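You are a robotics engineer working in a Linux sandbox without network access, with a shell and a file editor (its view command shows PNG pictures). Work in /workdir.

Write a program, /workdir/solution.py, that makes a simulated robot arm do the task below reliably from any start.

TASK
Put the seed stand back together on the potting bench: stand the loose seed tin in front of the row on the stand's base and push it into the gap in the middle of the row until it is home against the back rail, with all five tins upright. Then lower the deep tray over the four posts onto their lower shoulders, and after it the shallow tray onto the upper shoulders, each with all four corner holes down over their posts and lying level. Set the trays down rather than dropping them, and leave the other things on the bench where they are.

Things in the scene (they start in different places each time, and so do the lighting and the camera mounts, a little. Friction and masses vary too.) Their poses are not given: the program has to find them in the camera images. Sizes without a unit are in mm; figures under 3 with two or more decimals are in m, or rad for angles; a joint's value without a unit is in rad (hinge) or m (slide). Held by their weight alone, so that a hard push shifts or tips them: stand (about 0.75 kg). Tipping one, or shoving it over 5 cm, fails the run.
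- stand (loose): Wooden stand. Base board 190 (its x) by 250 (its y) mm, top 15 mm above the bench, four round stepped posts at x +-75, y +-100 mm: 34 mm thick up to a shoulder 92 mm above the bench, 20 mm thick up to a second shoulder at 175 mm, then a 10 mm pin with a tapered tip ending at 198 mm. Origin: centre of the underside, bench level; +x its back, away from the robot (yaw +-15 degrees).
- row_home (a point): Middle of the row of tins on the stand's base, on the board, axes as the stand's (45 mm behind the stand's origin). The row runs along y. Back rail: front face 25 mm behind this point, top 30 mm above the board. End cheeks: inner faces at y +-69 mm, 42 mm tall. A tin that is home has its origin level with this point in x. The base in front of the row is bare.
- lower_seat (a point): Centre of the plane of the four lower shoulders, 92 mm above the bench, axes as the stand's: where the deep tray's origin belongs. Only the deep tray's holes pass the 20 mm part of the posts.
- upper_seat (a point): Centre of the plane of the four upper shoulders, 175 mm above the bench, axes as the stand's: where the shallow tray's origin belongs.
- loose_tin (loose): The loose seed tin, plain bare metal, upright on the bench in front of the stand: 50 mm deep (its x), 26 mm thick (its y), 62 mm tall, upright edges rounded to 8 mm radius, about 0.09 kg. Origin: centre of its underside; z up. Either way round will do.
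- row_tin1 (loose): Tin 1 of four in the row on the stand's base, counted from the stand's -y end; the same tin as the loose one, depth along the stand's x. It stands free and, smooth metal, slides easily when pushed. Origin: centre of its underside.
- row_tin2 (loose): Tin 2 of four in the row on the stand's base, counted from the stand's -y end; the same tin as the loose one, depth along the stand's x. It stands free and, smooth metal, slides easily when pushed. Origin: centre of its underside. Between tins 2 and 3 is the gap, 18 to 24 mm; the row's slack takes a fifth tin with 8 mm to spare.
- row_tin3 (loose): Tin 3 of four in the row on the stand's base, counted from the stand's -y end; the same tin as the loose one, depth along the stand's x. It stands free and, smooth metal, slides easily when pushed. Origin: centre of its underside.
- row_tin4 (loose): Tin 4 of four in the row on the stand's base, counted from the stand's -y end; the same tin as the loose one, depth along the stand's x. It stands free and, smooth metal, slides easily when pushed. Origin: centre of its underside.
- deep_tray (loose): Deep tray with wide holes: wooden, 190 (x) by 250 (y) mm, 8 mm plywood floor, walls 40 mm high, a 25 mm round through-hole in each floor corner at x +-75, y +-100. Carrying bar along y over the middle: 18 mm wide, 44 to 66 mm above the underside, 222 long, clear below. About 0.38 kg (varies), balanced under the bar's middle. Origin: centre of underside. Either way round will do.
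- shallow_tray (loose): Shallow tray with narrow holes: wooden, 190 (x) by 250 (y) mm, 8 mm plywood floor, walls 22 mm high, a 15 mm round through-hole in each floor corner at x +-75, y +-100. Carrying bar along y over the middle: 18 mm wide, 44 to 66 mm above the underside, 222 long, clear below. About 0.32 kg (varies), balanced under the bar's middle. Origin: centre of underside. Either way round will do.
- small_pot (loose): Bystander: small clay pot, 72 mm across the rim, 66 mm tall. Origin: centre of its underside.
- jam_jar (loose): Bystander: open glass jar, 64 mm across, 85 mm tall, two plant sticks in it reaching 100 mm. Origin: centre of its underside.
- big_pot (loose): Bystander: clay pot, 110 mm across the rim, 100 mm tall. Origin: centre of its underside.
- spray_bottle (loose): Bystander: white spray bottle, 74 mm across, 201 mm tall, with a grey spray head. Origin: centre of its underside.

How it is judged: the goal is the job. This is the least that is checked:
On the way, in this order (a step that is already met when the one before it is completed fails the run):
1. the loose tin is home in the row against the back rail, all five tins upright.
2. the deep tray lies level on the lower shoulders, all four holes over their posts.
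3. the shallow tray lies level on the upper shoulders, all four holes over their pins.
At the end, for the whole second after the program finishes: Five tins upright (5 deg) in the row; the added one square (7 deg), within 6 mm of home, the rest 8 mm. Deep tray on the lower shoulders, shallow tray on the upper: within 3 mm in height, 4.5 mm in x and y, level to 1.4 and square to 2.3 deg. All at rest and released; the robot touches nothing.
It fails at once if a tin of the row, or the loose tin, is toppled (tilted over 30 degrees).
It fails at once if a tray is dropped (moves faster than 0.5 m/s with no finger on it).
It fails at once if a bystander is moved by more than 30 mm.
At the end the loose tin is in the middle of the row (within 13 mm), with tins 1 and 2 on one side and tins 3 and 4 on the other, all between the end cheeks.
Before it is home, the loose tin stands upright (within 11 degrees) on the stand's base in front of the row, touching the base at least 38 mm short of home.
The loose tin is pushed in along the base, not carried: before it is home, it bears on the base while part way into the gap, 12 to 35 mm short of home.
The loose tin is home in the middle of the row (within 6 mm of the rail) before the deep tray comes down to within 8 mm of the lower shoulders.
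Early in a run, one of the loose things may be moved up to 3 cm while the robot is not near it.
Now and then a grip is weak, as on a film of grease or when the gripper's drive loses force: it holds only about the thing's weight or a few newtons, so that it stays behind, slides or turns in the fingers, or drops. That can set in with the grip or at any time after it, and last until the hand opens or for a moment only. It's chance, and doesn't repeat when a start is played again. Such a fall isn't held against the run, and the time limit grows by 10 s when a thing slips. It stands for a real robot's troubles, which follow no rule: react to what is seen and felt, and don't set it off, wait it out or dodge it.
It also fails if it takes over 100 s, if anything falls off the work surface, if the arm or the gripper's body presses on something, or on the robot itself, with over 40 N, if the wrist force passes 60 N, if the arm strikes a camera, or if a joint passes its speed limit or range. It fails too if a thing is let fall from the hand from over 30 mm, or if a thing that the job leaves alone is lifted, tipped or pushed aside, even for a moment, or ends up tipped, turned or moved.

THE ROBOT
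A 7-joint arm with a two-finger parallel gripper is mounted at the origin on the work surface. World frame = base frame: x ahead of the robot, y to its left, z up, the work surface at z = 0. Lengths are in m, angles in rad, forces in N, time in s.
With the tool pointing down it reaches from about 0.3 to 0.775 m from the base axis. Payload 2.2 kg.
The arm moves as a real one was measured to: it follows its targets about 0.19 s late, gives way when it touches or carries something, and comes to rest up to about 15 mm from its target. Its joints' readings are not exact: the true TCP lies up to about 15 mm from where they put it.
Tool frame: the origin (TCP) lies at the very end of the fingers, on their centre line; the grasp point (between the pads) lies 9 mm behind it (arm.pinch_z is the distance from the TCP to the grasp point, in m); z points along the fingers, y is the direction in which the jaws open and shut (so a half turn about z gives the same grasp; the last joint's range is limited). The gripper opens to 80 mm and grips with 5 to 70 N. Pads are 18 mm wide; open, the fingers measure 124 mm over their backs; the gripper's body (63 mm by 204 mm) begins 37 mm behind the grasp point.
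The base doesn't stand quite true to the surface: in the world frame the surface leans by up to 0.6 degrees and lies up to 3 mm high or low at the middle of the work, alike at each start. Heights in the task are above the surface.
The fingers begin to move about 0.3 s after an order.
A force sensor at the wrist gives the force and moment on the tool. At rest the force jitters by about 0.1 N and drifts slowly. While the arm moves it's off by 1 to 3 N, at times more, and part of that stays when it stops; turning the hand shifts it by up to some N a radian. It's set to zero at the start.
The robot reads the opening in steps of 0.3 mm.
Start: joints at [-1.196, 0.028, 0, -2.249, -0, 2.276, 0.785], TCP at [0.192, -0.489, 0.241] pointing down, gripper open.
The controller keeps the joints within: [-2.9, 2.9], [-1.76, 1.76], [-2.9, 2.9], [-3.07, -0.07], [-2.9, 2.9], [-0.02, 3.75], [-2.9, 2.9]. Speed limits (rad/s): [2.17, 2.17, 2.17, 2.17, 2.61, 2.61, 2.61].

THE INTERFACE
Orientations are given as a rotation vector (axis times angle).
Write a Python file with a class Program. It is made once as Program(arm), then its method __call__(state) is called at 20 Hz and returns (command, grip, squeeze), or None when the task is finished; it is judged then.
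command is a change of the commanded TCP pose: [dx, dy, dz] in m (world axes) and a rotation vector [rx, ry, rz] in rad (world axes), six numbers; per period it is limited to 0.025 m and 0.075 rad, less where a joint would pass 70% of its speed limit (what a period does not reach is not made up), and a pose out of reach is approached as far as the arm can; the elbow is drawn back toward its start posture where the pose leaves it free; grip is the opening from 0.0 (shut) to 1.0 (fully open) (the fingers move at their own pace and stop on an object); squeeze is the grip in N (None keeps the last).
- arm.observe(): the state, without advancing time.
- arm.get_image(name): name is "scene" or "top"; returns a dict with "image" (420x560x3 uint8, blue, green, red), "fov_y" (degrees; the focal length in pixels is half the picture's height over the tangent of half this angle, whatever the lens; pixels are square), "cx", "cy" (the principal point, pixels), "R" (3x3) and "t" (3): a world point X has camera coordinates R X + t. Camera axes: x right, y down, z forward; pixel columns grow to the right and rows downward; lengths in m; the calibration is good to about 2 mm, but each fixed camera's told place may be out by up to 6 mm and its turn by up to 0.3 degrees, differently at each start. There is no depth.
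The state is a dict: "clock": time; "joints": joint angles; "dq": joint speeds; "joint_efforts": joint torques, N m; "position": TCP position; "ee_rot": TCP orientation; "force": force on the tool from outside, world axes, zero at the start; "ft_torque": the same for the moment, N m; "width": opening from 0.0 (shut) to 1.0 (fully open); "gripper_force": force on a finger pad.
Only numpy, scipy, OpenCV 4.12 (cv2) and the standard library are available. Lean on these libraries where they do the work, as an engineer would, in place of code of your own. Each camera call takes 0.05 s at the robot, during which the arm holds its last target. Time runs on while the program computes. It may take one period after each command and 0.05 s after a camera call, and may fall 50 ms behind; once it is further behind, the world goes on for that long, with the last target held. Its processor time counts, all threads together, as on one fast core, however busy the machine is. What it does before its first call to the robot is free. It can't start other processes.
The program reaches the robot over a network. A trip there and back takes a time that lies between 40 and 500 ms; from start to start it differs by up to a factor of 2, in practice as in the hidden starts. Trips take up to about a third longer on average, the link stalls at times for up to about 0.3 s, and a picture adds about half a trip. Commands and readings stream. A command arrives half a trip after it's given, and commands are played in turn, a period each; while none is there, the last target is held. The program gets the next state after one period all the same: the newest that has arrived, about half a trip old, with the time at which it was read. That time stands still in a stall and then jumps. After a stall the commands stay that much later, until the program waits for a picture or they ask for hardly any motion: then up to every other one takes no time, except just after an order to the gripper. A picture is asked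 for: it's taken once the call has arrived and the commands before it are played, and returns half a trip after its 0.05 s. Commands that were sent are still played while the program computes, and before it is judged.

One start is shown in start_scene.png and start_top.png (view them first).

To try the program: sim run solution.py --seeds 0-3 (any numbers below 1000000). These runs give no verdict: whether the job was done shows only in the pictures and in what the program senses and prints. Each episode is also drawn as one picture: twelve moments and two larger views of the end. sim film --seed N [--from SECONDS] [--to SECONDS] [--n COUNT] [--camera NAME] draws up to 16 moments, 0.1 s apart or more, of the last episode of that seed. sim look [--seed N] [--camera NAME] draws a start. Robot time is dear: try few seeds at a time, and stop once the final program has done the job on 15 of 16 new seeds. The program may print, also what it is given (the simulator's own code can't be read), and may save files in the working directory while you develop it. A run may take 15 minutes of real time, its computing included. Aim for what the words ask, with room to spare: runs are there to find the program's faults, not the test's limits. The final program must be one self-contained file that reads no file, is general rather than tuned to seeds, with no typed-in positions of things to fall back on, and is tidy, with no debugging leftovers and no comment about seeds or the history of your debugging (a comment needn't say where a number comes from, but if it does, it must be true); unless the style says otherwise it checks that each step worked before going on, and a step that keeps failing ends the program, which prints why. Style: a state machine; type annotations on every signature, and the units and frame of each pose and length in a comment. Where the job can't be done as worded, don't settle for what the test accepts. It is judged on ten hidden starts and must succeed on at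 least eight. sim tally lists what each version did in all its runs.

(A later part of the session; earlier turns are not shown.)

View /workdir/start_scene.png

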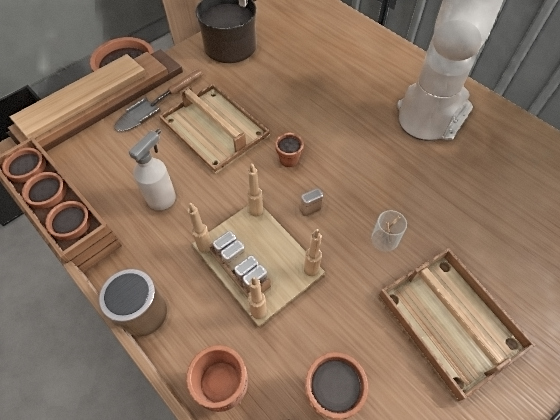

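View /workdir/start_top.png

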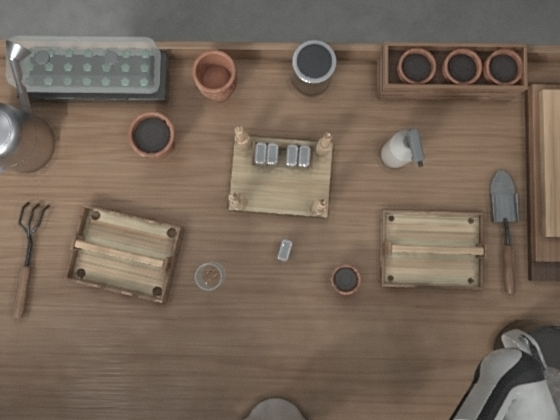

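```bash
cd /workdir; cat > dev/exp1.py <<'E'
import numpy as np, pickle, os
from scipy.spatial.transform import Rotation as Rot
def down(yaw,tilt=0): return Rot.from_euler('z',yaw)*Rot.from_euler('y',tilt)*Rot.from_euler('z',0)*Rot.from_euler('x',np.pi)
class Program:
    def __init__(s, arm):
        s.arm=arm; s.g=s.run(); s.log=[]; s.shots=[]; s.grip=1.0; s.p=None
    def __call__(s, st):
        s.st=st
        if s.p is None: s.p=np.array(st['position']); s.R=Rot.from_rotvec(st['ee_rot'])
        try: p,R=next(s.g)
        except StopIteration:
            i=0
            while os.path.exists(f'/workdir/data/e{i}.pkl'): i+=1
            pickle.dump((s.log,s.shots),open(f'/workdir/data/e{i}.pkl','wb')); return None
        c=np.r_[p-s.p,(R*s.R.inv()).as_rotvec()]; s.p=p; s.R=R
        s.log.append((dict(st),p.copy(),R.as_rotvec()))
        return c,s.grip,None
    def move(s,p,R,T):
        p0,R0=s.p,s.R; d=(R*R0.inv()).as_rotvec(); n=int(T*20); p=np.array(p,float)
        for i in range(1,n+1):
            u=i/n; u=u*u*(3-2*u)
            yield p0+(p-p0)*u, Rot.from_rotvec(d*u)*R0
    def wait(s,T):
        for i in range(int(T*20)): yield s.p,s.R
    def shot(s):
        d={n:s.arm.get_image(n) for n in ('top','scene')}; d['st']=s.arm.observe(); s.shots.append(d)
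        st=d['st']; print(round(st['clock'],2),np.round((st['position']-s.p)*1e3,1),np.round(np.degrees((Rot.from_rotvec(st['ee_rot'])*s.R.inv()).as_rotvec()),2),np.round(st['force'],1),np.round(st['joints'],2))
    def run(s):
        s.shot()
        yield from s.move([.36,0,.24],down(0),2.0); yield from s.wait(1); s.shot()
        yield from s.move([.36,0,.12],down(np.pi/2),1.8); yield from s.wait(1); s.shot()
        for d in ([.003,0,0],[.003,0,0],[-.003,0,0],[-.003,0,0],[0,.003,0],[0,.003,0],[0,-.003,0],[0,-.003,0]):
            yield from s.move(s.p+d,s.R,.2); yield from s.wait(.6)
        yield from s.move([.36,0,.27],down(np.pi/2),1.); 
        yield from s.move([.57,0,.27],down(np.pi/2),1.2); yield from s.wait(1); s.shot()
        for d in ([.003,0,0],[.003,0,0],[-.003,0,0],[-.003,0,0],[0,.003,0],[0,.003,0],[0,-.003,0],[0,-.003,0]):
            yield from s.move(s.p+d,s.R,.2); yield from s.wait(.6)
        yield from s.move([.57,0,.23],down(np.pi/2),2.); yield from s.wait(.5)
        yield from s.move([.42,.33,.24],down(np.pi/2),1.5); yield from s.wait(1); s.shot()
        yield from s.move([.42,-.33,.24],down(np.pi/2),2.5); yield from s.wait(1); s.shot()
E
sim run dev/exp1.py --seeds 0; cat > dev/v3.py <<'E'
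import pickle,cv2,numpy as np
log,shots=pickle.load(open('data/e0.pkl','rb'))
cv2.imwrite('pics/a.png',np.vstack([np.hstack([s['top']['image'],s['scene']['image']]) for s in shots[1:]]))
for i,(st,p,r) in enumerate(log):
    if i%2==0: print(i,round(st['clock'],2),np.round(p*1e3,1),np.round((st['position']-p)*1e3,1),np.round(st['force'],1))
E
python3 dev/v3.py
```

View /workdir/pics/a.png

```text
seed 0: ran (34.33 s)
  peaks (forces smoothed over 0.04 s; joint_speed as a share of its limit): {'wrist_N': 3.13, 'joint_speed': 0.46}
  printed:
    0.33 [ 0. -0.  0.] [-0. -0.  0.] [-0.   0.1 -0.1] [-1.2   0.03  0.   -2.25  0.    2.28  0.79]
    3.73 [-3.2 -0.6 -0.1] [0.49 0.24 0.41] [-1.4 -0.5 -0.3] [-0.24 -0.49  0.25 -2.77  0.17  2.28  0.65]
    6.92 [-0.1  0.2  1.5] [ 0.19  0.58 -1.01] [-0.9 -2.1 -0.3] [ 0.04 -0.13 -0.05 -2.85 -0.01  2.71 -0.76]
    16.92 [ 1.1  0.3 -1.7] [-0.41 -1.19 -0.59] [-1.2 -2.1 -0. ] [ 0.02  0.11 -0.02 -2.07 -0.01  2.2  -0.77]
    28.92 [-1.6 -4.   0.7] [-0.02  0.35  0.34] [-1.  -2.4 -0.2] [ 0.48  0.05  0.18 -2.23 -0.01  2.27 -0.13]
    32.98 [ 0.2  0.9 -1.2] [-1.09 -0.53 -0.2 ] [-1.2 -2.3  0.2] [-0.35  0.05 -0.32 -2.24  0.01  2.3  -1.45]
seed 0 drawn, picture: /workdir/pics/film_13_0.png
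1 run
0 0.0 [ 192.7 -488.   242. ] [-0.3 -0.9  0. ] [0. 0. 0.]
2 0.43 [ 195.  -481.1  242. ] [-2.7 -7.8  0. ] [-0. -0. -0.]
4 0.54 [ 199.6 -467.9  241.9] [ -7.2 -21.    0.1] [-0. -0.  0.]
6 0.63 [ 206.  -449.2  241.8] [-13.3 -39.6   0.2] [-0.4 -0.2 -0. ]
8 0.74 [ 214.  -425.8  241.7] [-18.8 -60.5  -0.8] [-0.9 -0.9 -0.1]
10 0.83 [ 223.4 -398.3  241.6] [-23.6 -80.7  -2.7] [-1.  -1.1  0.3]
12 0.94 [ 234.  -367.5  241.5] [-26.5 -96.4  -4.5] [-0.8 -1.8 -0.6]
14 1.04 [ 245.4 -334.2  241.4] [ -28.8 -109.5   -5.1] [-0.4 -0.4  0.3]
16 1.14 [ 257.5 -299.   241.2] [ -30.3 -119.4   -4.8] [-0.3 -0.2 -0.1]
18 1.23 [ 269.9 -262.8  241.1] [ -31.9 -128.6   -4.1] [-0.5 -0.3 -0.3]
20 1.33 [ 282.5 -226.1  240.9] [ -31.6 -132.1   -3.4] [-1.5 -0.1 -0.3]
22 1.44 [ 294.9 -189.9  240.8] [ -29.6 -129.7   -2.8] [-0.4 -1.2 -0.2]
24 1.54 [ 307.  -154.7  240.6] [ -28.2 -127.7   -2.5] [-0.9  0.6 -0.1]
26 1.64 [ 318.4 -121.4  240.5] [ -26.5 -123.2   -2.3] [-0.1 -0.   1.4]
28 1.73 [328.9 -90.6 240.4] [ -25.6 -119.5   -2.2] [-0.1  0.7 -0.1]
30 1.83 [338.4 -63.1 240.3] [ -23.4 -110.3   -2. ] [-0.9  0.3 -0.2]
32 1.93 [346.4 -39.7 240.2] [-20.8 -98.8  -1.7] [-0.   0.3  0.3]
34 2.04 [352.8 -21.  240.1] [-17.1 -82.5  -1.2] [-0.3  0.4 -0.3]
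36 2.14 [357.3  -7.8 240. ] [-14.  -66.9  -0.9] [-1.3  0.9  0.3]
38 2.24 [359.7  -0.9 240. ] [-11.9 -49.2  -1.7] [-0.9 -0.1 -0. ]
40 2.34 [360.   0. 240.] [ -9.  -30.6  -1.3] [-1.   0.8 -0.4]
42 2.44 [360.   0. 240.] [ -6.2 -16.4  -0.1] [-1.3  0.8 -0.5]
44 2.54 [360.   0. 240.] [-4.  -7.2  0.7] [-2.  -0.   0.1]
46 2.64 [360.   0. 240.] [-2.9 -2.7  0.6] [-1.2  0.  -0.3]
48 2.74 [360.   0. 240.] [-2.6 -1.5  0.2] [-1.4 -0.4 -0.4]
50 2.83 [360.   0. 240.] [-2.6 -1.5 -0. ] [-1.3 -0.6 -0.1]
52 2.94 [360.   0. 240.] [-2.6 -1.6 -0.2] [-1.1 -0.6 -0.2]
54 3.03 [360.   0. 240.] [-2.7 -1.5 -0.2] [-1.3 -0.8 -0.3]
56 3.13 [360.   0. 240.] [-2.8 -1.4 -0.2] [-1.4 -0.5 -0.3]
58 3.24 [360.   0. 240.] [-2.9 -1.1 -0.1] [-1.3 -0.6 -0.1]
60 3.34 [360.    0.  239.7] [-3.  -1.   0.2] [-1.3 -0.7 -0.1]
62 3.83 [360.    0.  237.6] [-3.3 -0.6  2.2] [-1.6 -0.7 -0.2]
64 3.93 [360.    0.  233.7] [-3.3 -0.6  6.1] [-1.5 -0.6 -0.5]
66 4.03 [360.    0.  228.2] [-3.3 -0.8 11.6] [-1.7 -0.5  0.1]
68 4.13 [360.    0.  221.2] [-3.3 -0.6 17.9] [-1.4 -1.4  0.2]
70 4.22 [360.    0.  213.2] [-2.4  0.  24.5] [-1.3 -1.   0.4]
72 4.33 [360.    0.  204.4] [-1.   0.4 30.5] [-1.9 -0.5  0.1]
74 4.42 [360.    0.  194.9] [ 0.1  0.3 34.7] [-1.8 -0.6  0.2]
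76 4.53 [360.   0. 185.] [ 0.5 -0.1 37.1] [-1.3 -0.3  0. ]
78 4.62 [360.   0. 175.] [ 0.6 -0.3 38.4] [-1.2 -1.5  0. ]
80 4.73 [360.    0.  165.1] [ 0.5 -0.5 38. ] [-1.2 -1.6  0.4]
82 4.83 [360.    0.  155.6] [ 0.5 -0.5 37.8] [-1.5 -1.5 -0.3]
84 4.93 [360.    0.  146.8] [ 0.5 -0.5 36.7] [-1.1 -0.8  0.1]
86 5.03 [360.    0.  138.7] [ 0.4 -0.4 35.7] [-1.3 -1.7 -0.2]
88 5.13 [360.    0.  131.8] [ 0.4 -0.4 32.2] [-2.4 -2.2 -1. ]
90 5.22 [360.    0.  126.3] [ 0.5 -0.3 29.3] [-0.7 -2.5 -0.1]
92 5.33 [360.    0.  122.4] [ 0.5 -0.2 24.7] [-1.5 -2.  -0.9]
94 5.42 [360.    0.  120.3] [ 0.5 -0.1 19.1] [-1.5 -2.2 -0.4]
96 5.53 [360.   0. 120.] [ 0.7 -0.1 12.3] [-0.9 -2.5 -0.1]
98 5.62 [360.   0. 120.] [0.6 0.  7.6] [-1.4 -2.  -0.3]
100 5.73 [360.   0. 120.] [0.3 0.1 3.7] [-0.6 -2.6  0.4]
102 5.83 [360.   0. 120.] [-0.   0.2  2. ] [-1.  -2.4 -0.3]
104 5.92 [360.   0. 120.] [-0.2  0.2  1.4] [-0.8 -2.2  0. ]
106 6.03 [360.   0. 120.] [-0.1  0.2  1.5] [-0.9 -2.2  0.1]
108 6.13 [360.   0. 120.] [-0.1  0.2  1.5] [-1.  -2.3 -0.1]
110 6.23 [360.   0. 120.] [-0.1  0.2  1.5] [-1.  -2.3 -0. ]
112 6.33 [360.   0. 120.] [-0.1  0.2  1.5] [-0.9 -2.5 -0.1]
114 6.42 [360.   0. 120.] [-0.1  0.2  1.5] [-1.  -2.3 -0.4]
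116 6.53 [360.5   0.  120. ] [-0.6  0.2  1.5] [-0.9 -2.3  0. ]
118 7.03 [362.5   0.  120. ] [-2.6  0.2  1.5] [-0.8 -2.5 -0.1]
120 7.13 [363.   0. 120.] [-3.1  0.2  1.5] [-1.1 -2.2 -0.2]
122 7.22 [363.   0. 120.] [-3.   0.2  1.5] [-1.  -2.2 -0.1]
124 7.33 [363.   0. 120.] [-2.8  0.2  1.6] [-0.7 -2.2 -0.1]
126 7.43 [363.   0. 120.] [-2.7  0.2  1.6] [-0.9 -2.3 -0.1]
128 7.53 [363.   0. 120.] [-2.7  0.2  1.6] [-0.8 -2.3 -0.3]
130 7.62 [363.   0. 120.] [-2.7  0.2  1.6] [-0.9 -2.2 -0.4]
132 7.73 [363.5   0.  120. ] [-3.1  0.2  1.6] [-0.8 -2.2 -0.1]
134 7.83 [365.5   0.  120. ] [-5.2  0.2  1.6] [-1.  -2.3 -0. ]
136 7.92 [366.   0. 120.] [-5.7  0.2  1.6] [-0.9 -2.2 -0.1]
138 8.03 [366.   0. 120.] [-5.4  0.2  1.7] [-1.1 -2.5 -0.3]
140 8.12 [366.   0. 120.] [-4.6  0.2  2. ] [-1.  -2.2 -0.1]
142 8.23 [366.   0. 120.] [-3.5  0.2  2.2] [-0.8 -2.3  0.1]
144 8.33 [366.   0. 120.] [-3.   0.2  2.1] [-0.9 -2.7  0. ]
146 8.43 [366.   0. 120.] [-2.9  0.2  1.9] [-1.2 -2.5  0.1]
148 8.53 [365.5   0.  120. ] [-2.5  0.2  1.8] [-1.1 -2.2  0. ]
150 8.62 [363.5   0.  120. ] [-0.4  0.2  1.8] [-1.  -2.5  0. ]
152 8.72 [363.   0. 120.] [0.1 0.1 1.8] [-1.  -2.3 -0. ]
154 8.82 [363.   0. 120.] [0.1 0.1 1.8] [-1.1 -2.4  0. ]
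156 8.93 [363.   0. 120.] [0.1 0.2 1.8] [-1.3 -2.4 -0.1]
158 9.03 [363.   0. 120.] [0.1 0.2 1.8] [-1.  -2.4  0.1]
160 9.12 [363.   0. 120.] [0.1 0.2 1.8] [-1.1 -2.3  0.3]
162 9.23 [363.   0. 120.] [0.1 0.3 1.8] [-1.2 -2.4  0. ]
164 9.33 [362.5   0.  120. ] [0.5 0.4 1.8] [-1.  -2.3  0. ]
166 9.43 [360.5   0.  120. ] [2.6 0.5 1.8] [-1.1 -2.4  0.1]
168 9.53 [360.   0. 120.] [3.1 0.6 1.8] [-0.9 -2.4 -0. ]
170 9.62 [360.   0. 120.] [3.1 0.7 1.8] [-0.9 -2.3  0.2]
172 9.72 [360.   0. 120.] [3.  0.8 1.8] [-1.2 -2.5 -0.1]
174 9.83 [360.   0. 120.] [2.9 0.8 1.7] [-1.1 -2.6  0.1]
176 9.93 [360.   0. 120.] [2.8 0.9 1.6] [-1.2 -2.4  0. ]
178 10.03 [360.   0. 120.] [2.8 1.  1.6] [-1.1 -2.5 -0.2]
180 10.12 [360.    0.5 120. ] [2.8 0.6 1.6] [-1.  -2.4 -0.1]
182 10.23 [360.    2.5 120. ] [ 2.8 -1.4  1.6] [-1.1 -2.6  0.1]
184 10.33 [360.   3. 120.] [ 2.8 -1.8  1.6] [-1.  -2.5 -0. ]
186 10.43 [360.   3. 120.] [ 2.8 -1.4  1.6] [-0.8 -2.7  0.1]
188 10.53 [360.   3. 120.] [ 2.8 -0.5  1.6] [-1.1 -2.4  0.1]
190 10.63 [360.   3. 120.] [2.8 0.2 1.6] [-0.9 -2.5  0.2]
192 10.72 [360.   3. 120.] [2.8 0.5 1.6] [-1.1 -2.6 -0. ]
194 10.83 [360.   3. 120.] [2.8 0.5 1.6] [-1.1 -2.5  0.2]
196 10.93 [360.    3.5 120. ] [2.8 0.1 1.6] [-1.1 -2.4 -0. ]
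198 11.03 [360.    5.5 120. ] [ 2.8 -2.   1.6] [-1.1 -2.3  0.2]
200 11.13 [360.   6. 120.] [ 2.8 -2.4  1.6] [-0.9 -2.8 -0. ]
202 11.23 [360.   6. 120.] [ 2.8 -2.1  1.6] [-1.  -2.3 -0.1]
204 11.32 [360.   6. 120.] [ 2.8 -1.3  1.6] [-1.5 -2.5 -0.1]
206 11.43 [360.   6. 120.] [ 2.7 -0.5  1.6] [-1.1 -2.1 -0.2]
208 11.53 [360.   6. 120.] [ 2.7 -0.2  1.6] [-1.2 -2.5  0.1]
210 11.63 [360.   6. 120.] [ 2.7 -0.2  1.6] [-1.2 -2.5  0. ]
212 11.73 [360.    5.5 120. ] [2.7 0.3 1.6] [-1.  -2.3 -0.2]
214 11.83 [360.    3.5 120. ] [2.7 2.4 1.6] [-1.1 -2.4 -0.2]
216 11.93 [360.   3. 120.] [2.7 2.8 1.6] [-1.3 -2.4 -0.1]
218 12.03 [360.   3. 120.] [2.7 2.8 1.6] [-1.  -2.4 -0.3]
220 12.13 [360.   3. 120.] [2.8 2.2 1.6] [-1.1 -2.4 -0.3]
222 12.23 [360.   3. 120.] [2.8 1.6 1.6] [-1.  -2.2 -0.1]
224 12.32 [360.   3. 120.] [2.8 1.3 1.6] [-1.2 -2.1 -0.1]
226 12.43 [360.   3. 120.] [2.8 1.2 1.6] [-1.2 -2.1 -0.1]
228 12.53 [360.    2.5 120. ] [2.8 1.7 1.6] [-1.1 -2.1 -0. ]
230 12.63 [360.    0.5 120. ] [2.8 3.7 1.6] [-1.2 -2.1  0.2]
232 12.72 [360.   0. 120.] [2.8 4.2 1.6] [-1.2 -2.   0. ]
234 12.82 [360.   0. 120.] [2.8 4.  1.6] [-1.  -2.  -0.1]
236 12.93 [360.   0. 120.] [2.8 3.1 1.6] [-1.2 -2.3 -0.1]
238 13.03 [360.   0. 120.] [2.8 2.3 1.6] [-0.9 -2.5  0.1]
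240 13.13 [360.   0. 120.] [2.8 1.9 1.6] [-1.  -2.3  0.2]
242 13.22 [360.   0. 120.] [2.8 1.9 1.6] [-1.1 -2.5  0.1]
244 13.33 [360.    0.  121.1] [2.8 1.9 0.5] [-1.  -2.3 -0.1]
246 13.43 [360.    0.  129.1] [ 2.8  1.9 -7.5] [-1.1 -2.2  0.1]
248 13.53 [360.    0.  143.4] [  2.8   1.9 -21.8] [-0.9 -2.3 -0.1]
250 13.63 [360.    0.  162.3] [  2.8   1.9 -40.6] [-0.9 -2.3  0. ]
252 13.73 [360.    0.  183.8] [  3.5   1.9 -60.7] [-0.7 -2.2 -0.5]
254 13.82 [360.    0.  206.2] [  4.    2.  -77.7] [-1.7 -2.5 -1.3]
256 13.93 [360.    0.  227.7] [  4.9   2.1 -85. ] [-1.8 -2.6 -1. ]
258 14.03 [360.    0.  246.6] [  6.8   2.2 -83.7] [-1.4 -2.  -0.4]
260 14.12 [360.    0.  260.9] [  8.2   2.3 -76.2] [-0.8 -2.  -0.1]
262 14.23 [360.    0.  268.9] [  8.9   2.3 -57.8] [-1.2 -2.3  0.1]
264 14.33 [361.1   0.  270. ] [  7.3   2.3 -36.7] [-0.9 -2.3  0.9]
266 14.43 [369.   0. 270.] [ -1.5   2.3 -18.9] [-1.  -2.4 -0. ]
268 14.53 [383.5   0.  270. ] [-16.9   2.3  -7.3] [-0.8 -2.2  1.2]
270 14.62 [403.2   0.  270. ] [-36.5   2.3  -2.7] [-1.5 -2.7  0.2]
272 14.72 [426.4   0.  270. ] [-57.9   2.3  -1. ] [-1.8 -2.6 -0.4]
274 14.83 [451.9   0.  270. ] [-76.7   2.2   1.4] [-2.5 -2.4 -0.5]
276 14.93 [478.1   0.  270. ] [-91.6   2.    4.4] [-1.9 -2.8 -0.6]
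278 15.03 [503.6   0.  270. ] [-97.6   1.8   7.9] [-1.9 -2.8  0.1]
280 15.12 [526.8   0.  270. ] [-100.2    1.5   10.1] [-2.1 -2.1  0.2]
282 15.23 [546.5   0.  270. ] [-92.2   1.2  11. ] [-0.8 -2.2 -0.4]
284 15.33 [561.   0. 270.] [-80.1   1.   10.3] [-1.5 -2.  -0.7]
286 15.43 [568.9   0.  270. ] [-62.1   0.7   8.4] [-0.4 -2.5 -0.2]
288 15.53 [570.   0. 270.] [-41.5   0.6   5.9] [-0.6 -2.5 -0.3]
290 15.63 [570.   0. 270.] [-21.3   0.4   2.6] [ 0.2 -2.5 -0.3]
292 15.73 [570.   0. 270.] [-8.7  0.3 -0. ] [ 0.6 -2.2  0.1]
294 15.83 [570.   0. 270.] [-2.1  0.2 -2. ] [-0.4 -2.1 -0.2]
296 15.93 [570.   0. 270.] [ 0.3  0.1 -2.7] [-0.7 -2.  -0.2]
298 16.02 [570.   0. 270.] [ 0.8  0.2 -2.4] [-1.1 -2.4  0.1]
300 16.12 [570.   0. 270.] [ 1.   0.2 -1.9] [-1.  -2.1 -0.3]
302 16.23 [570.   0. 270.] [ 1.1  0.3 -1.8] [-1.1 -2.1 -0.2]
304 16.32 [570.   0. 270.] [ 1.1  0.3 -1.7] [-1.3 -2.2 -0. ]
306 16.4 [570.   0. 270.] [ 1.1  0.3 -1.7] [-1.3 -2.2 -0.1]
308 16.52 [570.5   0.  270. ] [ 0.6  0.3 -1.7] [-1.2 -2.   0. ]
310 17.02 [572.5   0.  270. ] [-1.4  0.3 -1.7] [-1.2 -2.2 -0.1]
312 17.12 [573.   0. 270.] [-1.9  0.3 -1.7] [-1.1 -2.2 -0.1]
314 17.22 [573.   0. 270.] [-1.8  0.3 -1.6] [-1.1 -2.2 -0.3]
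316 17.32 [573.   0. 270.] [-1.3  0.3 -0.9] [-1.  -2.4 -0.2]
318 17.42 [573.   0. 270.] [-0.7  0.3 -0.4] [-1.1 -2.5 -0.4]
320 17.52 [573.   0. 270.] [-0.4  0.3 -0.3] [-1.2 -2.5 -0.2]
322 17.62 [573.   0. 270.] [-0.2  0.3 -0.4] [-1.2 -2.6 -0.4]
324 17.72 [573.5   0.  270. ] [-0.7  0.3 -0.5] [-1.5 -2.2 -0.5]
326 17.82 [575.5   0.  270. ] [-2.7  0.3 -0.6] [-1.4 -2.6 -0.3]
328 17.92 [576.   0. 270.] [-3.2  0.3 -0.6] [-1.3 -2.5 -0.3]
330 18.02 [576.   0. 270.] [-2.9  0.3 -0.4] [-1.2 -2.5 -0.1]
332 18.12 [576.   0. 270.] [-2.   0.3 -0.2] [-1.1 -2.3 -0.2]
334 18.22 [576.   0. 270.] [-1.1  0.3 -0.2] [-1.1 -2.6 -0.2]
336 18.32 [576.   0. 270.] [-0.5  0.3 -0.4] [-0.9 -2.6 -0.2]
338 18.42 [576.   0. 270.] [-0.3  0.3 -0.5] [-1.1 -2.5 -0.3]
340 18.52 [575.5   0.  270. ] [ 0.3  0.3 -0.6] [-1.1 -2.6  0. ]
342 18.62 [573.5   0.  270. ] [ 2.4  0.3 -0.6] [-1.1 -2.6 -0.5]
344 18.73 [573.   0. 270.] [ 2.8  0.3 -0.6] [-1.1 -2.4 -0.1]
346 18.82 [573.   0. 270.] [ 2.8  0.3 -0.6] [-1.  -2.6 -0.2]
348 18.93 [573.   0. 270.] [ 2.7  0.3 -0.7] [-1.1 -2.6 -0.1]
350 19.02 [573.   0. 270.] [ 2.6  0.3 -0.7] [-1.  -2.8 -0.2]
352 19.12 [573.   0. 270.] [ 2.6  0.3 -0.7] [-0.9 -2.8 -0.1]
354 19.22 [573.   0. 270.] [ 2.6  0.3 -0.7] [-0.9 -2.5 -0.2]
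356 19.32 [572.5   0.  270. ] [ 3.1  0.3 -0.7] [-0.9 -2.4 -0.3]
358 19.43 [570.5   0.  270. ] [ 5.1  0.3 -0.7] [-0.9 -2.5 -0.1]
360 19.52 [570.   0. 270.] [ 5.6  0.3 -0.7] [-0.8 -2.8 -0.2]
362 19.62 [570.   0. 270.] [ 5.5  0.3 -0.7] [-0.9 -2.5 -0. ]
364 19.72 [570.   0. 270.] [ 5.4  0.3 -0.8] [-1.1 -2.5  0.2]
366 19.82 [570.   0. 270.] [ 5.3  0.3 -0.8] [-1.  -2.6  0.1]
368 19.93 [570.   0. 270.] [ 5.3  0.3 -0.8] [-0.9 -2.6 -0. ]
370 20.02 [570.   0. 270.] [ 5.3  0.3 -0.8] [-0.9 -2.5 -0.1]
372 20.12 [5.7e+02 5.0e-01 2.7e+02] [ 5.3 -0.2 -0.8] [-1.2 -2.5  0.1]
374 20.23 [570.    2.5 270. ] [ 5.3 -2.2 -0.8] [-1.  -2.5 -0.1]
376 20.32 [570.   3. 270.] [ 5.3 -2.7 -0.8] [-0.9 -2.6  0.1]
378 20.43 [570.   3. 270.] [ 5.3 -2.4 -0.8] [-0.9 -2.8 -0.3]
380 20.52 [570.   3. 270.] [ 5.3 -1.3 -0.8] [-0.8 -2.6  0. ]
382 20.62 [570.   3. 270.] [ 5.3 -0.4 -0.8] [-0.8 -2.2 -0.3]
384 20.72 [570.   3. 270.] [ 5.3 -0.1 -0.8] [-0.8 -2.4 -0.1]
386 20.82 [570.   3. 270.] [ 5.3 -0.1 -0.8] [-0.7 -2.3 -0.2]
388 20.92 [570.    3.5 270. ] [ 5.3 -0.5 -0.8] [-1.  -2.2 -0.1]
390 21.02 [570.    5.5 270. ] [ 5.3 -2.6 -0.8] [-1.  -2.3 -0. ]
392 21.12 [570.   6. 270.] [ 5.3 -3.1 -0.8] [-0.9 -2.5 -0.2]
394 21.23 [570.   6. 270.] [ 5.3 -2.9 -0.8] [-0.5 -2.7 -0.2]
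396 21.32 [570.   6. 270.] [ 5.3 -2.  -0.8] [-1.  -2.  -0.5]
398 21.43 [570.   6. 270.] [ 5.3 -1.1 -0.8] [-0.7 -2.  -0.1]
400 21.52 [570.   6. 270.] [ 5.3 -0.8 -0.8] [-0.9 -2.2  0.1]
402 21.62 [570.   6. 270.] [ 5.3 -0.7 -0.8] [-0.9 -2.1 -0.2]
404 21.73 [570.    5.5 270. ] [ 5.3 -0.3 -0.8] [-0.8 -2.2 -0. ]
406 21.82 [570.    3.5 270. ] [ 5.3  1.8 -0.8] [-0.9 -2.1 -0.1]
408 21.93 [570.   3. 270.] [ 5.3  2.3 -0.8] [-1.  -2.1 -0.2]
410 22.02 [570.   3. 270.] [ 5.3  2.2 -0.8] [-0.8 -2.1 -0.2]
412 22.12 [570.   3. 270.] [ 5.3  1.9 -0.8] [-0.8 -2.3 -0.1]
414 22.23 [570.   3. 270.] [ 5.3  1.3 -0.8] [-1.  -2.2 -0.2]
416 22.32 [570.   3. 270.] [ 5.3  1.  -0.8] [-1. -2. -0.]
418 22.42 [570.   3. 270.] [ 5.3  0.9 -0.8] [-1.  -2.2 -0. ]
420 22.52 [570.    2.5 270. ] [ 5.3  1.3 -0.8] [-1.  -1.9 -0. ]
422 22.62 [5.7e+02 5.0e-01 2.7e+02] [ 5.3  3.4 -0.8] [-0.8 -2.2 -0.1]
424 22.73 [570.   0. 270.] [ 5.3  3.9 -0.8] [-1.  -2.2 -0.4]
426 22.82 [570.   0. 270.] [ 5.3  3.7 -0.8] [-0.9 -1.5 -0.4]
428 22.93 [570.   0. 270.] [ 5.3  2.7 -0.8] [-0.9 -1.9  0.2]
430 23.02 [570.   0. 270.] [ 5.3  1.7 -0.8] [-1.1 -2.3  0. ]
432 23.12 [570.   0. 270.] [ 5.3  1.3 -0.8] [-1.1 -2.5  0.2]
434 23.22 [570.   0. 270.] [ 5.3  1.2 -0.8] [-1.  -2.2 -0.1]
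436 23.32 [570.    0.  269.9] [ 5.3  1.2 -0.8] [-1.2 -2.4  0. ]
438 23.43 [570.    0.  269.4] [ 5.3  1.2 -0.2] [-0.8 -2.5  0. ]
440 23.52 [570.    0.  268.3] [5.3 1.2 0.9] [-1.  -2.3  0.1]
442 23.62 [570.    0.  266.8] [5.3 1.2 2.4] [-0.9 -2.5 -0.1]
444 23.73 [570.    0.  264.8] [5.3 1.2 4.3] [-1.  -2.4 -0. ]
446 23.82 [570.    0.  262.6] [5.3 1.2 6.6] [-1.  -2.5 -0.1]
448 23.92 [570.    0.  260.1] [5.1 1.2 8.8] [-1.  -2.6 -0. ]
450 24.02 [570.    0.  257.3] [ 4.5  1.2 10.5] [-1.2 -2.1 -0.3]
452 24.06 [570.    0.  254.5] [ 4.2  1.2 12.7] [-1.  -2.3 -0.4]
454 24.06 [570.    0.  251.5] [ 4.2  1.2 15.7] [-1.  -2.3 -0.4]
456 24.32 [570.    0.  248.5] [ 2.5  1.2 13.3] [-0.9 -2.5  0.2]
458 24.42 [570.    0.  245.5] [ 2.4  1.2 15.4] [-1.  -2.5  0.1]
460 24.52 [570.    0.  242.7] [ 2.3  1.2 17.9] [-1.1 -2.5  0.4]
462 24.62 [570.    0.  239.9] [ 1.8  1.2 19.4] [-0.8 -2.   0.3]
464 24.73 [570.    0.  237.4] [ 1.   1.2 19.5] [-1.8 -2.1  0.2]
466 24.82 [570.    0.  235.2] [ 0.3  1.2 19.2] [-1.4 -2.3 -0.2]
468 24.93 [570.    0.  233.2] [ 0.2  1.2 17.8] [-1.2 -2.2 -0.1]
470 25.02 [570.    0.  231.7] [ 0.2  1.2 16.2] [-0.7 -2.5 -0.3]
472 25.12 [570.    0.  230.6] [ 0.3  1.2 14.3] [-1.  -2.5 -0.2]
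474 25.23 [570.    0.  230.1] [ 0.3  1.2 12.1] [-0.8 -2.6 -0.1]
476 25.32 [570.   0. 230.] [0.3 1.2 9.9] [-1.1 -2.4 -0. ]
478 25.42 [570.   0. 230.] [0.3 1.2 7.8] [-0.8 -2.1  0. ]
480 25.52 [570.   0. 230.] [0.3 1.2 6. ] [-0.9 -2.3 -0.1]
482 25.62 [570.   0. 230.] [0.3 1.1 4.7] [-0.8 -2.5 -0.1]
484 25.73 [570.   0. 230.] [0.4 1.1 3.7] [-1.2 -2.4  0.4]
486 25.82 [569.5   1.1 230. ] [0.8 0.1 3.3] [-1.2 -2.3  0.2]
488 25.93 [565.8   9.2 230.3] [ 4.6 -8.1  3. ] [-0.9 -2.4  0.4]
490 26.02 [558.9  24.4 230.7] [ 11.5 -23.3   2.6] [-1.  -2.3  0.2]
492 26.12 [549.3  45.5 231.4] [ 21.  -44.3   1.8] [-0.8 -2.6  0.4]
494 26.23 [537.6  71.3 232.2] [ 32.1 -67.8   0.1] [-1.1 -3.3  0.4]
496 26.32 [524.3 100.6 233. ] [ 43.3 -88.7  -3. ] [-0.8 -3.9 -0.1]
498 26.42 [509.9 132.2 234. ] [  53.3 -105.3   -6. ] [-0.  -4.3 -0.2]
500 26.52 [495. 165. 235.] [  59.4 -111.4   -8. ] [-0.4 -2.3 -0.9]
502 26.62 [480.1 197.8 236. ] [  62.9 -113.8   -8.4] [-1.3 -2.3  0.2]
504 26.73 [465.7 229.4 237. ] [  63.2 -112.1   -7.7] [-1.2 -3.   0.1]
506 26.82 [452.4 258.7 237.8] [  60.7 -107.3   -6.6] [-2.2 -2.8 -0.4]
508 26.92 [440.7 284.5 238.6] [  57.3 -102.2   -5.6] [-1.  -1.6 -0.4]
510 26.92 [431.1 305.6 239.3] [  66.8 -123.3   -6.3] [-1.  -1.6 -0.4]
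512 26.92 [424.2 320.8 239.7] [  73.7 -138.5   -6.7] [-1.  -1.6 -0.4]
514 27.22 [420.5 328.9 240. ] [ 32.2 -59.6  -3.1] [-2.4 -0.1 -0.1]
516 27.32 [420. 330. 240.] [ 25.8 -49.5  -3. ] [-0.5 -1.9 -0.3]
518 27.42 [420. 330. 240.] [ 21.1 -42.1  -3. ] [-0.6 -3.2  0.2]
520 27.52 [420. 330. 240.] [ 13.1 -29.2  -2.4] [-0.3 -2.   0.2]
522 27.62 [420. 330. 240.] [  4.4 -14.8  -0.9] [-1.4 -1.4  0.3]
524 27.72 [420. 330. 240.] [-1.7 -4.7  0.5] [-1.6 -1.2 -0.2]
526 27.82 [420. 330. 240.] [-4. -1.  1.] [-1.4 -1.8  0.1]
528 27.92 [420. 330. 240.] [-3.5 -1.5  1. ] [-1.1 -2.4 -0.1]
530 28.02 [420. 330. 240.] [-2.2 -3.2  1. ] [-0.8 -2.4  0. ]
532 28.12 [420. 330. 240.] [-1.4 -4.2  0.9] [-0.8 -2.1 -0.1]
534 28.22 [420. 330. 240.] [-1.3 -4.4  0.9] [-1.2 -2.2 -0.1]
536 28.32 [420.  329.2 240. ] [-1.5 -3.4  0.9] [-1.  -2.4  0. ]
538 29.01 [420.  323.2 240. ] [-1.6  2.9  0.7] [-0.8 -2.   0. ]
540 29.11 [420.  311.5 240. ] [-1.6 14.5  0.7] [-1.1 -2.3  0.1]
542 29.21 [420.  294.8 240. ] [-1.2 30.7  0.7] [-1.1 -2.2 -0.1]
544 29.32 [420.  273.5 240. ] [ 0.7 49.3  0.6] [-1.5 -1.8  0.6]
546 29.41 [420.  248.2 240. ] [ 3.5 68.9 -0.5] [-1.2 -1.9  0.7]
548 29.52 [420.  219.4 240. ] [ 6.3 84.8 -2.8] [-1.5 -0.2 -0.2]
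550 29.61 [420.  187.4 240. ] [  8.1 100.1  -4.3] [-1.3 -0.4 -1. ]
552 29.72 [420. 153. 240.] [ 10.2 108.9  -5. ] [-1.1 -1.3 -0.8]
554 29.81 [420.  116.5 240. ] [ 11.7 119.2  -4.8] [-1.1 -0.7  0. ]
556 29.92 [420.   78.5 240. ] [ 12.7 122.4  -4.2] [-0.4 -1.2 -0.7]
558 30.02 [420.   39.5 240. ] [ 12.8 126.6  -3.5] [-0.9 -1.9 -0.6]
560 30.12 [420.   0. 240.] [ 12.5 129.1  -3. ] [-1.3 -2.3  1. ]
562 30.15 [420.  -39.5 240. ] [ 12.3 155.8  -2.8] [-1.9 -2.4  0.3]
564 30.15 [420.  -78.5 240. ] [ 12.3 194.8  -2.8] [-1.9 -2.4  0.3]
566 30.41 [ 420.  -116.5  240. ] [  8.4 140.3  -1.3] [-0.2 -5.9 -0. ]
568 30.51 [ 420. -153.  240.] [  6.1 165.5  -0.7] [-1.4 -1.8 -0.2]
570 30.62 [ 420.  -187.4  240. ] [  5.3 184.3  -0.6] [-1.8 -0.  -0.3]
572 30.72 [ 420.  -219.4  240. ] [  4.8 185.7  -1.1] [-1.8 -0.3 -0.8]
574 30.81 [ 420.  -248.2  240. ] [  2.1 178.2  -1.1] [-1.3 -2.  -0.2]
576 30.92 [ 420.  -273.5  240. ] [ -2.2 159.7   0.7] [-1.  -3.3 -0.4]
578 31.02 [ 420.  -294.8  240. ] [ -5.3 143.4   3. ] [-1.7 -2.6  0. ]
580 31.12 [ 420.  -311.5  240. ] [ -7.3 125.8   4.7] [-1.2 -3.3 -0.2]
582 31.22 [ 420.  -323.2  240. ] [ -8.4 106.5   5.5] [-0.5 -2.7  0.3]
584 31.32 [ 420.  -329.2  240. ] [-8.3 85.   5.6] [-0.6 -2.8 -0.2]
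586 31.41 [ 420. -330.  240.] [-7.7 63.1  5.3] [-1.2 -2.9  0.5]
588 31.51 [ 420. -330.  240.] [-6.6 41.6  4.5] [-1.6 -2.4  0.7]
590 31.62 [ 420. -330.  240.] [-5.5 22.5  3.3] [-1.2 -3.   0.3]
592 31.71 [ 420. -330.  240.] [-4.9 10.3  2.1] [-1.6 -2.8 -0.1]
594 31.82 [ 420. -330.  240.] [-3.8  2.   0.7] [-0.6 -2.9  0.2]
596 31.92 [ 420. -330.  240.] [-2.4 -0.1 -0.4] [-1.  -2.5 -0.2]
598 32.02 [ 420. -330.  240.] [-1.   0.3 -0.9] [-0.8 -2.2  0.2]
600 32.11 [ 420. -330.  240.] [-0.2  1.  -1. ] [-0.9 -2.1 -0.1]
602 32.22 [ 420. -330.  240.] [ 0.1  1.2 -0.9] [-0.8 -2.3  0. ]
604 32.32 [ 420. -330.  240.] [ 0.1  1.1 -1. ] [-0.9 -2.4 -0.1]
```

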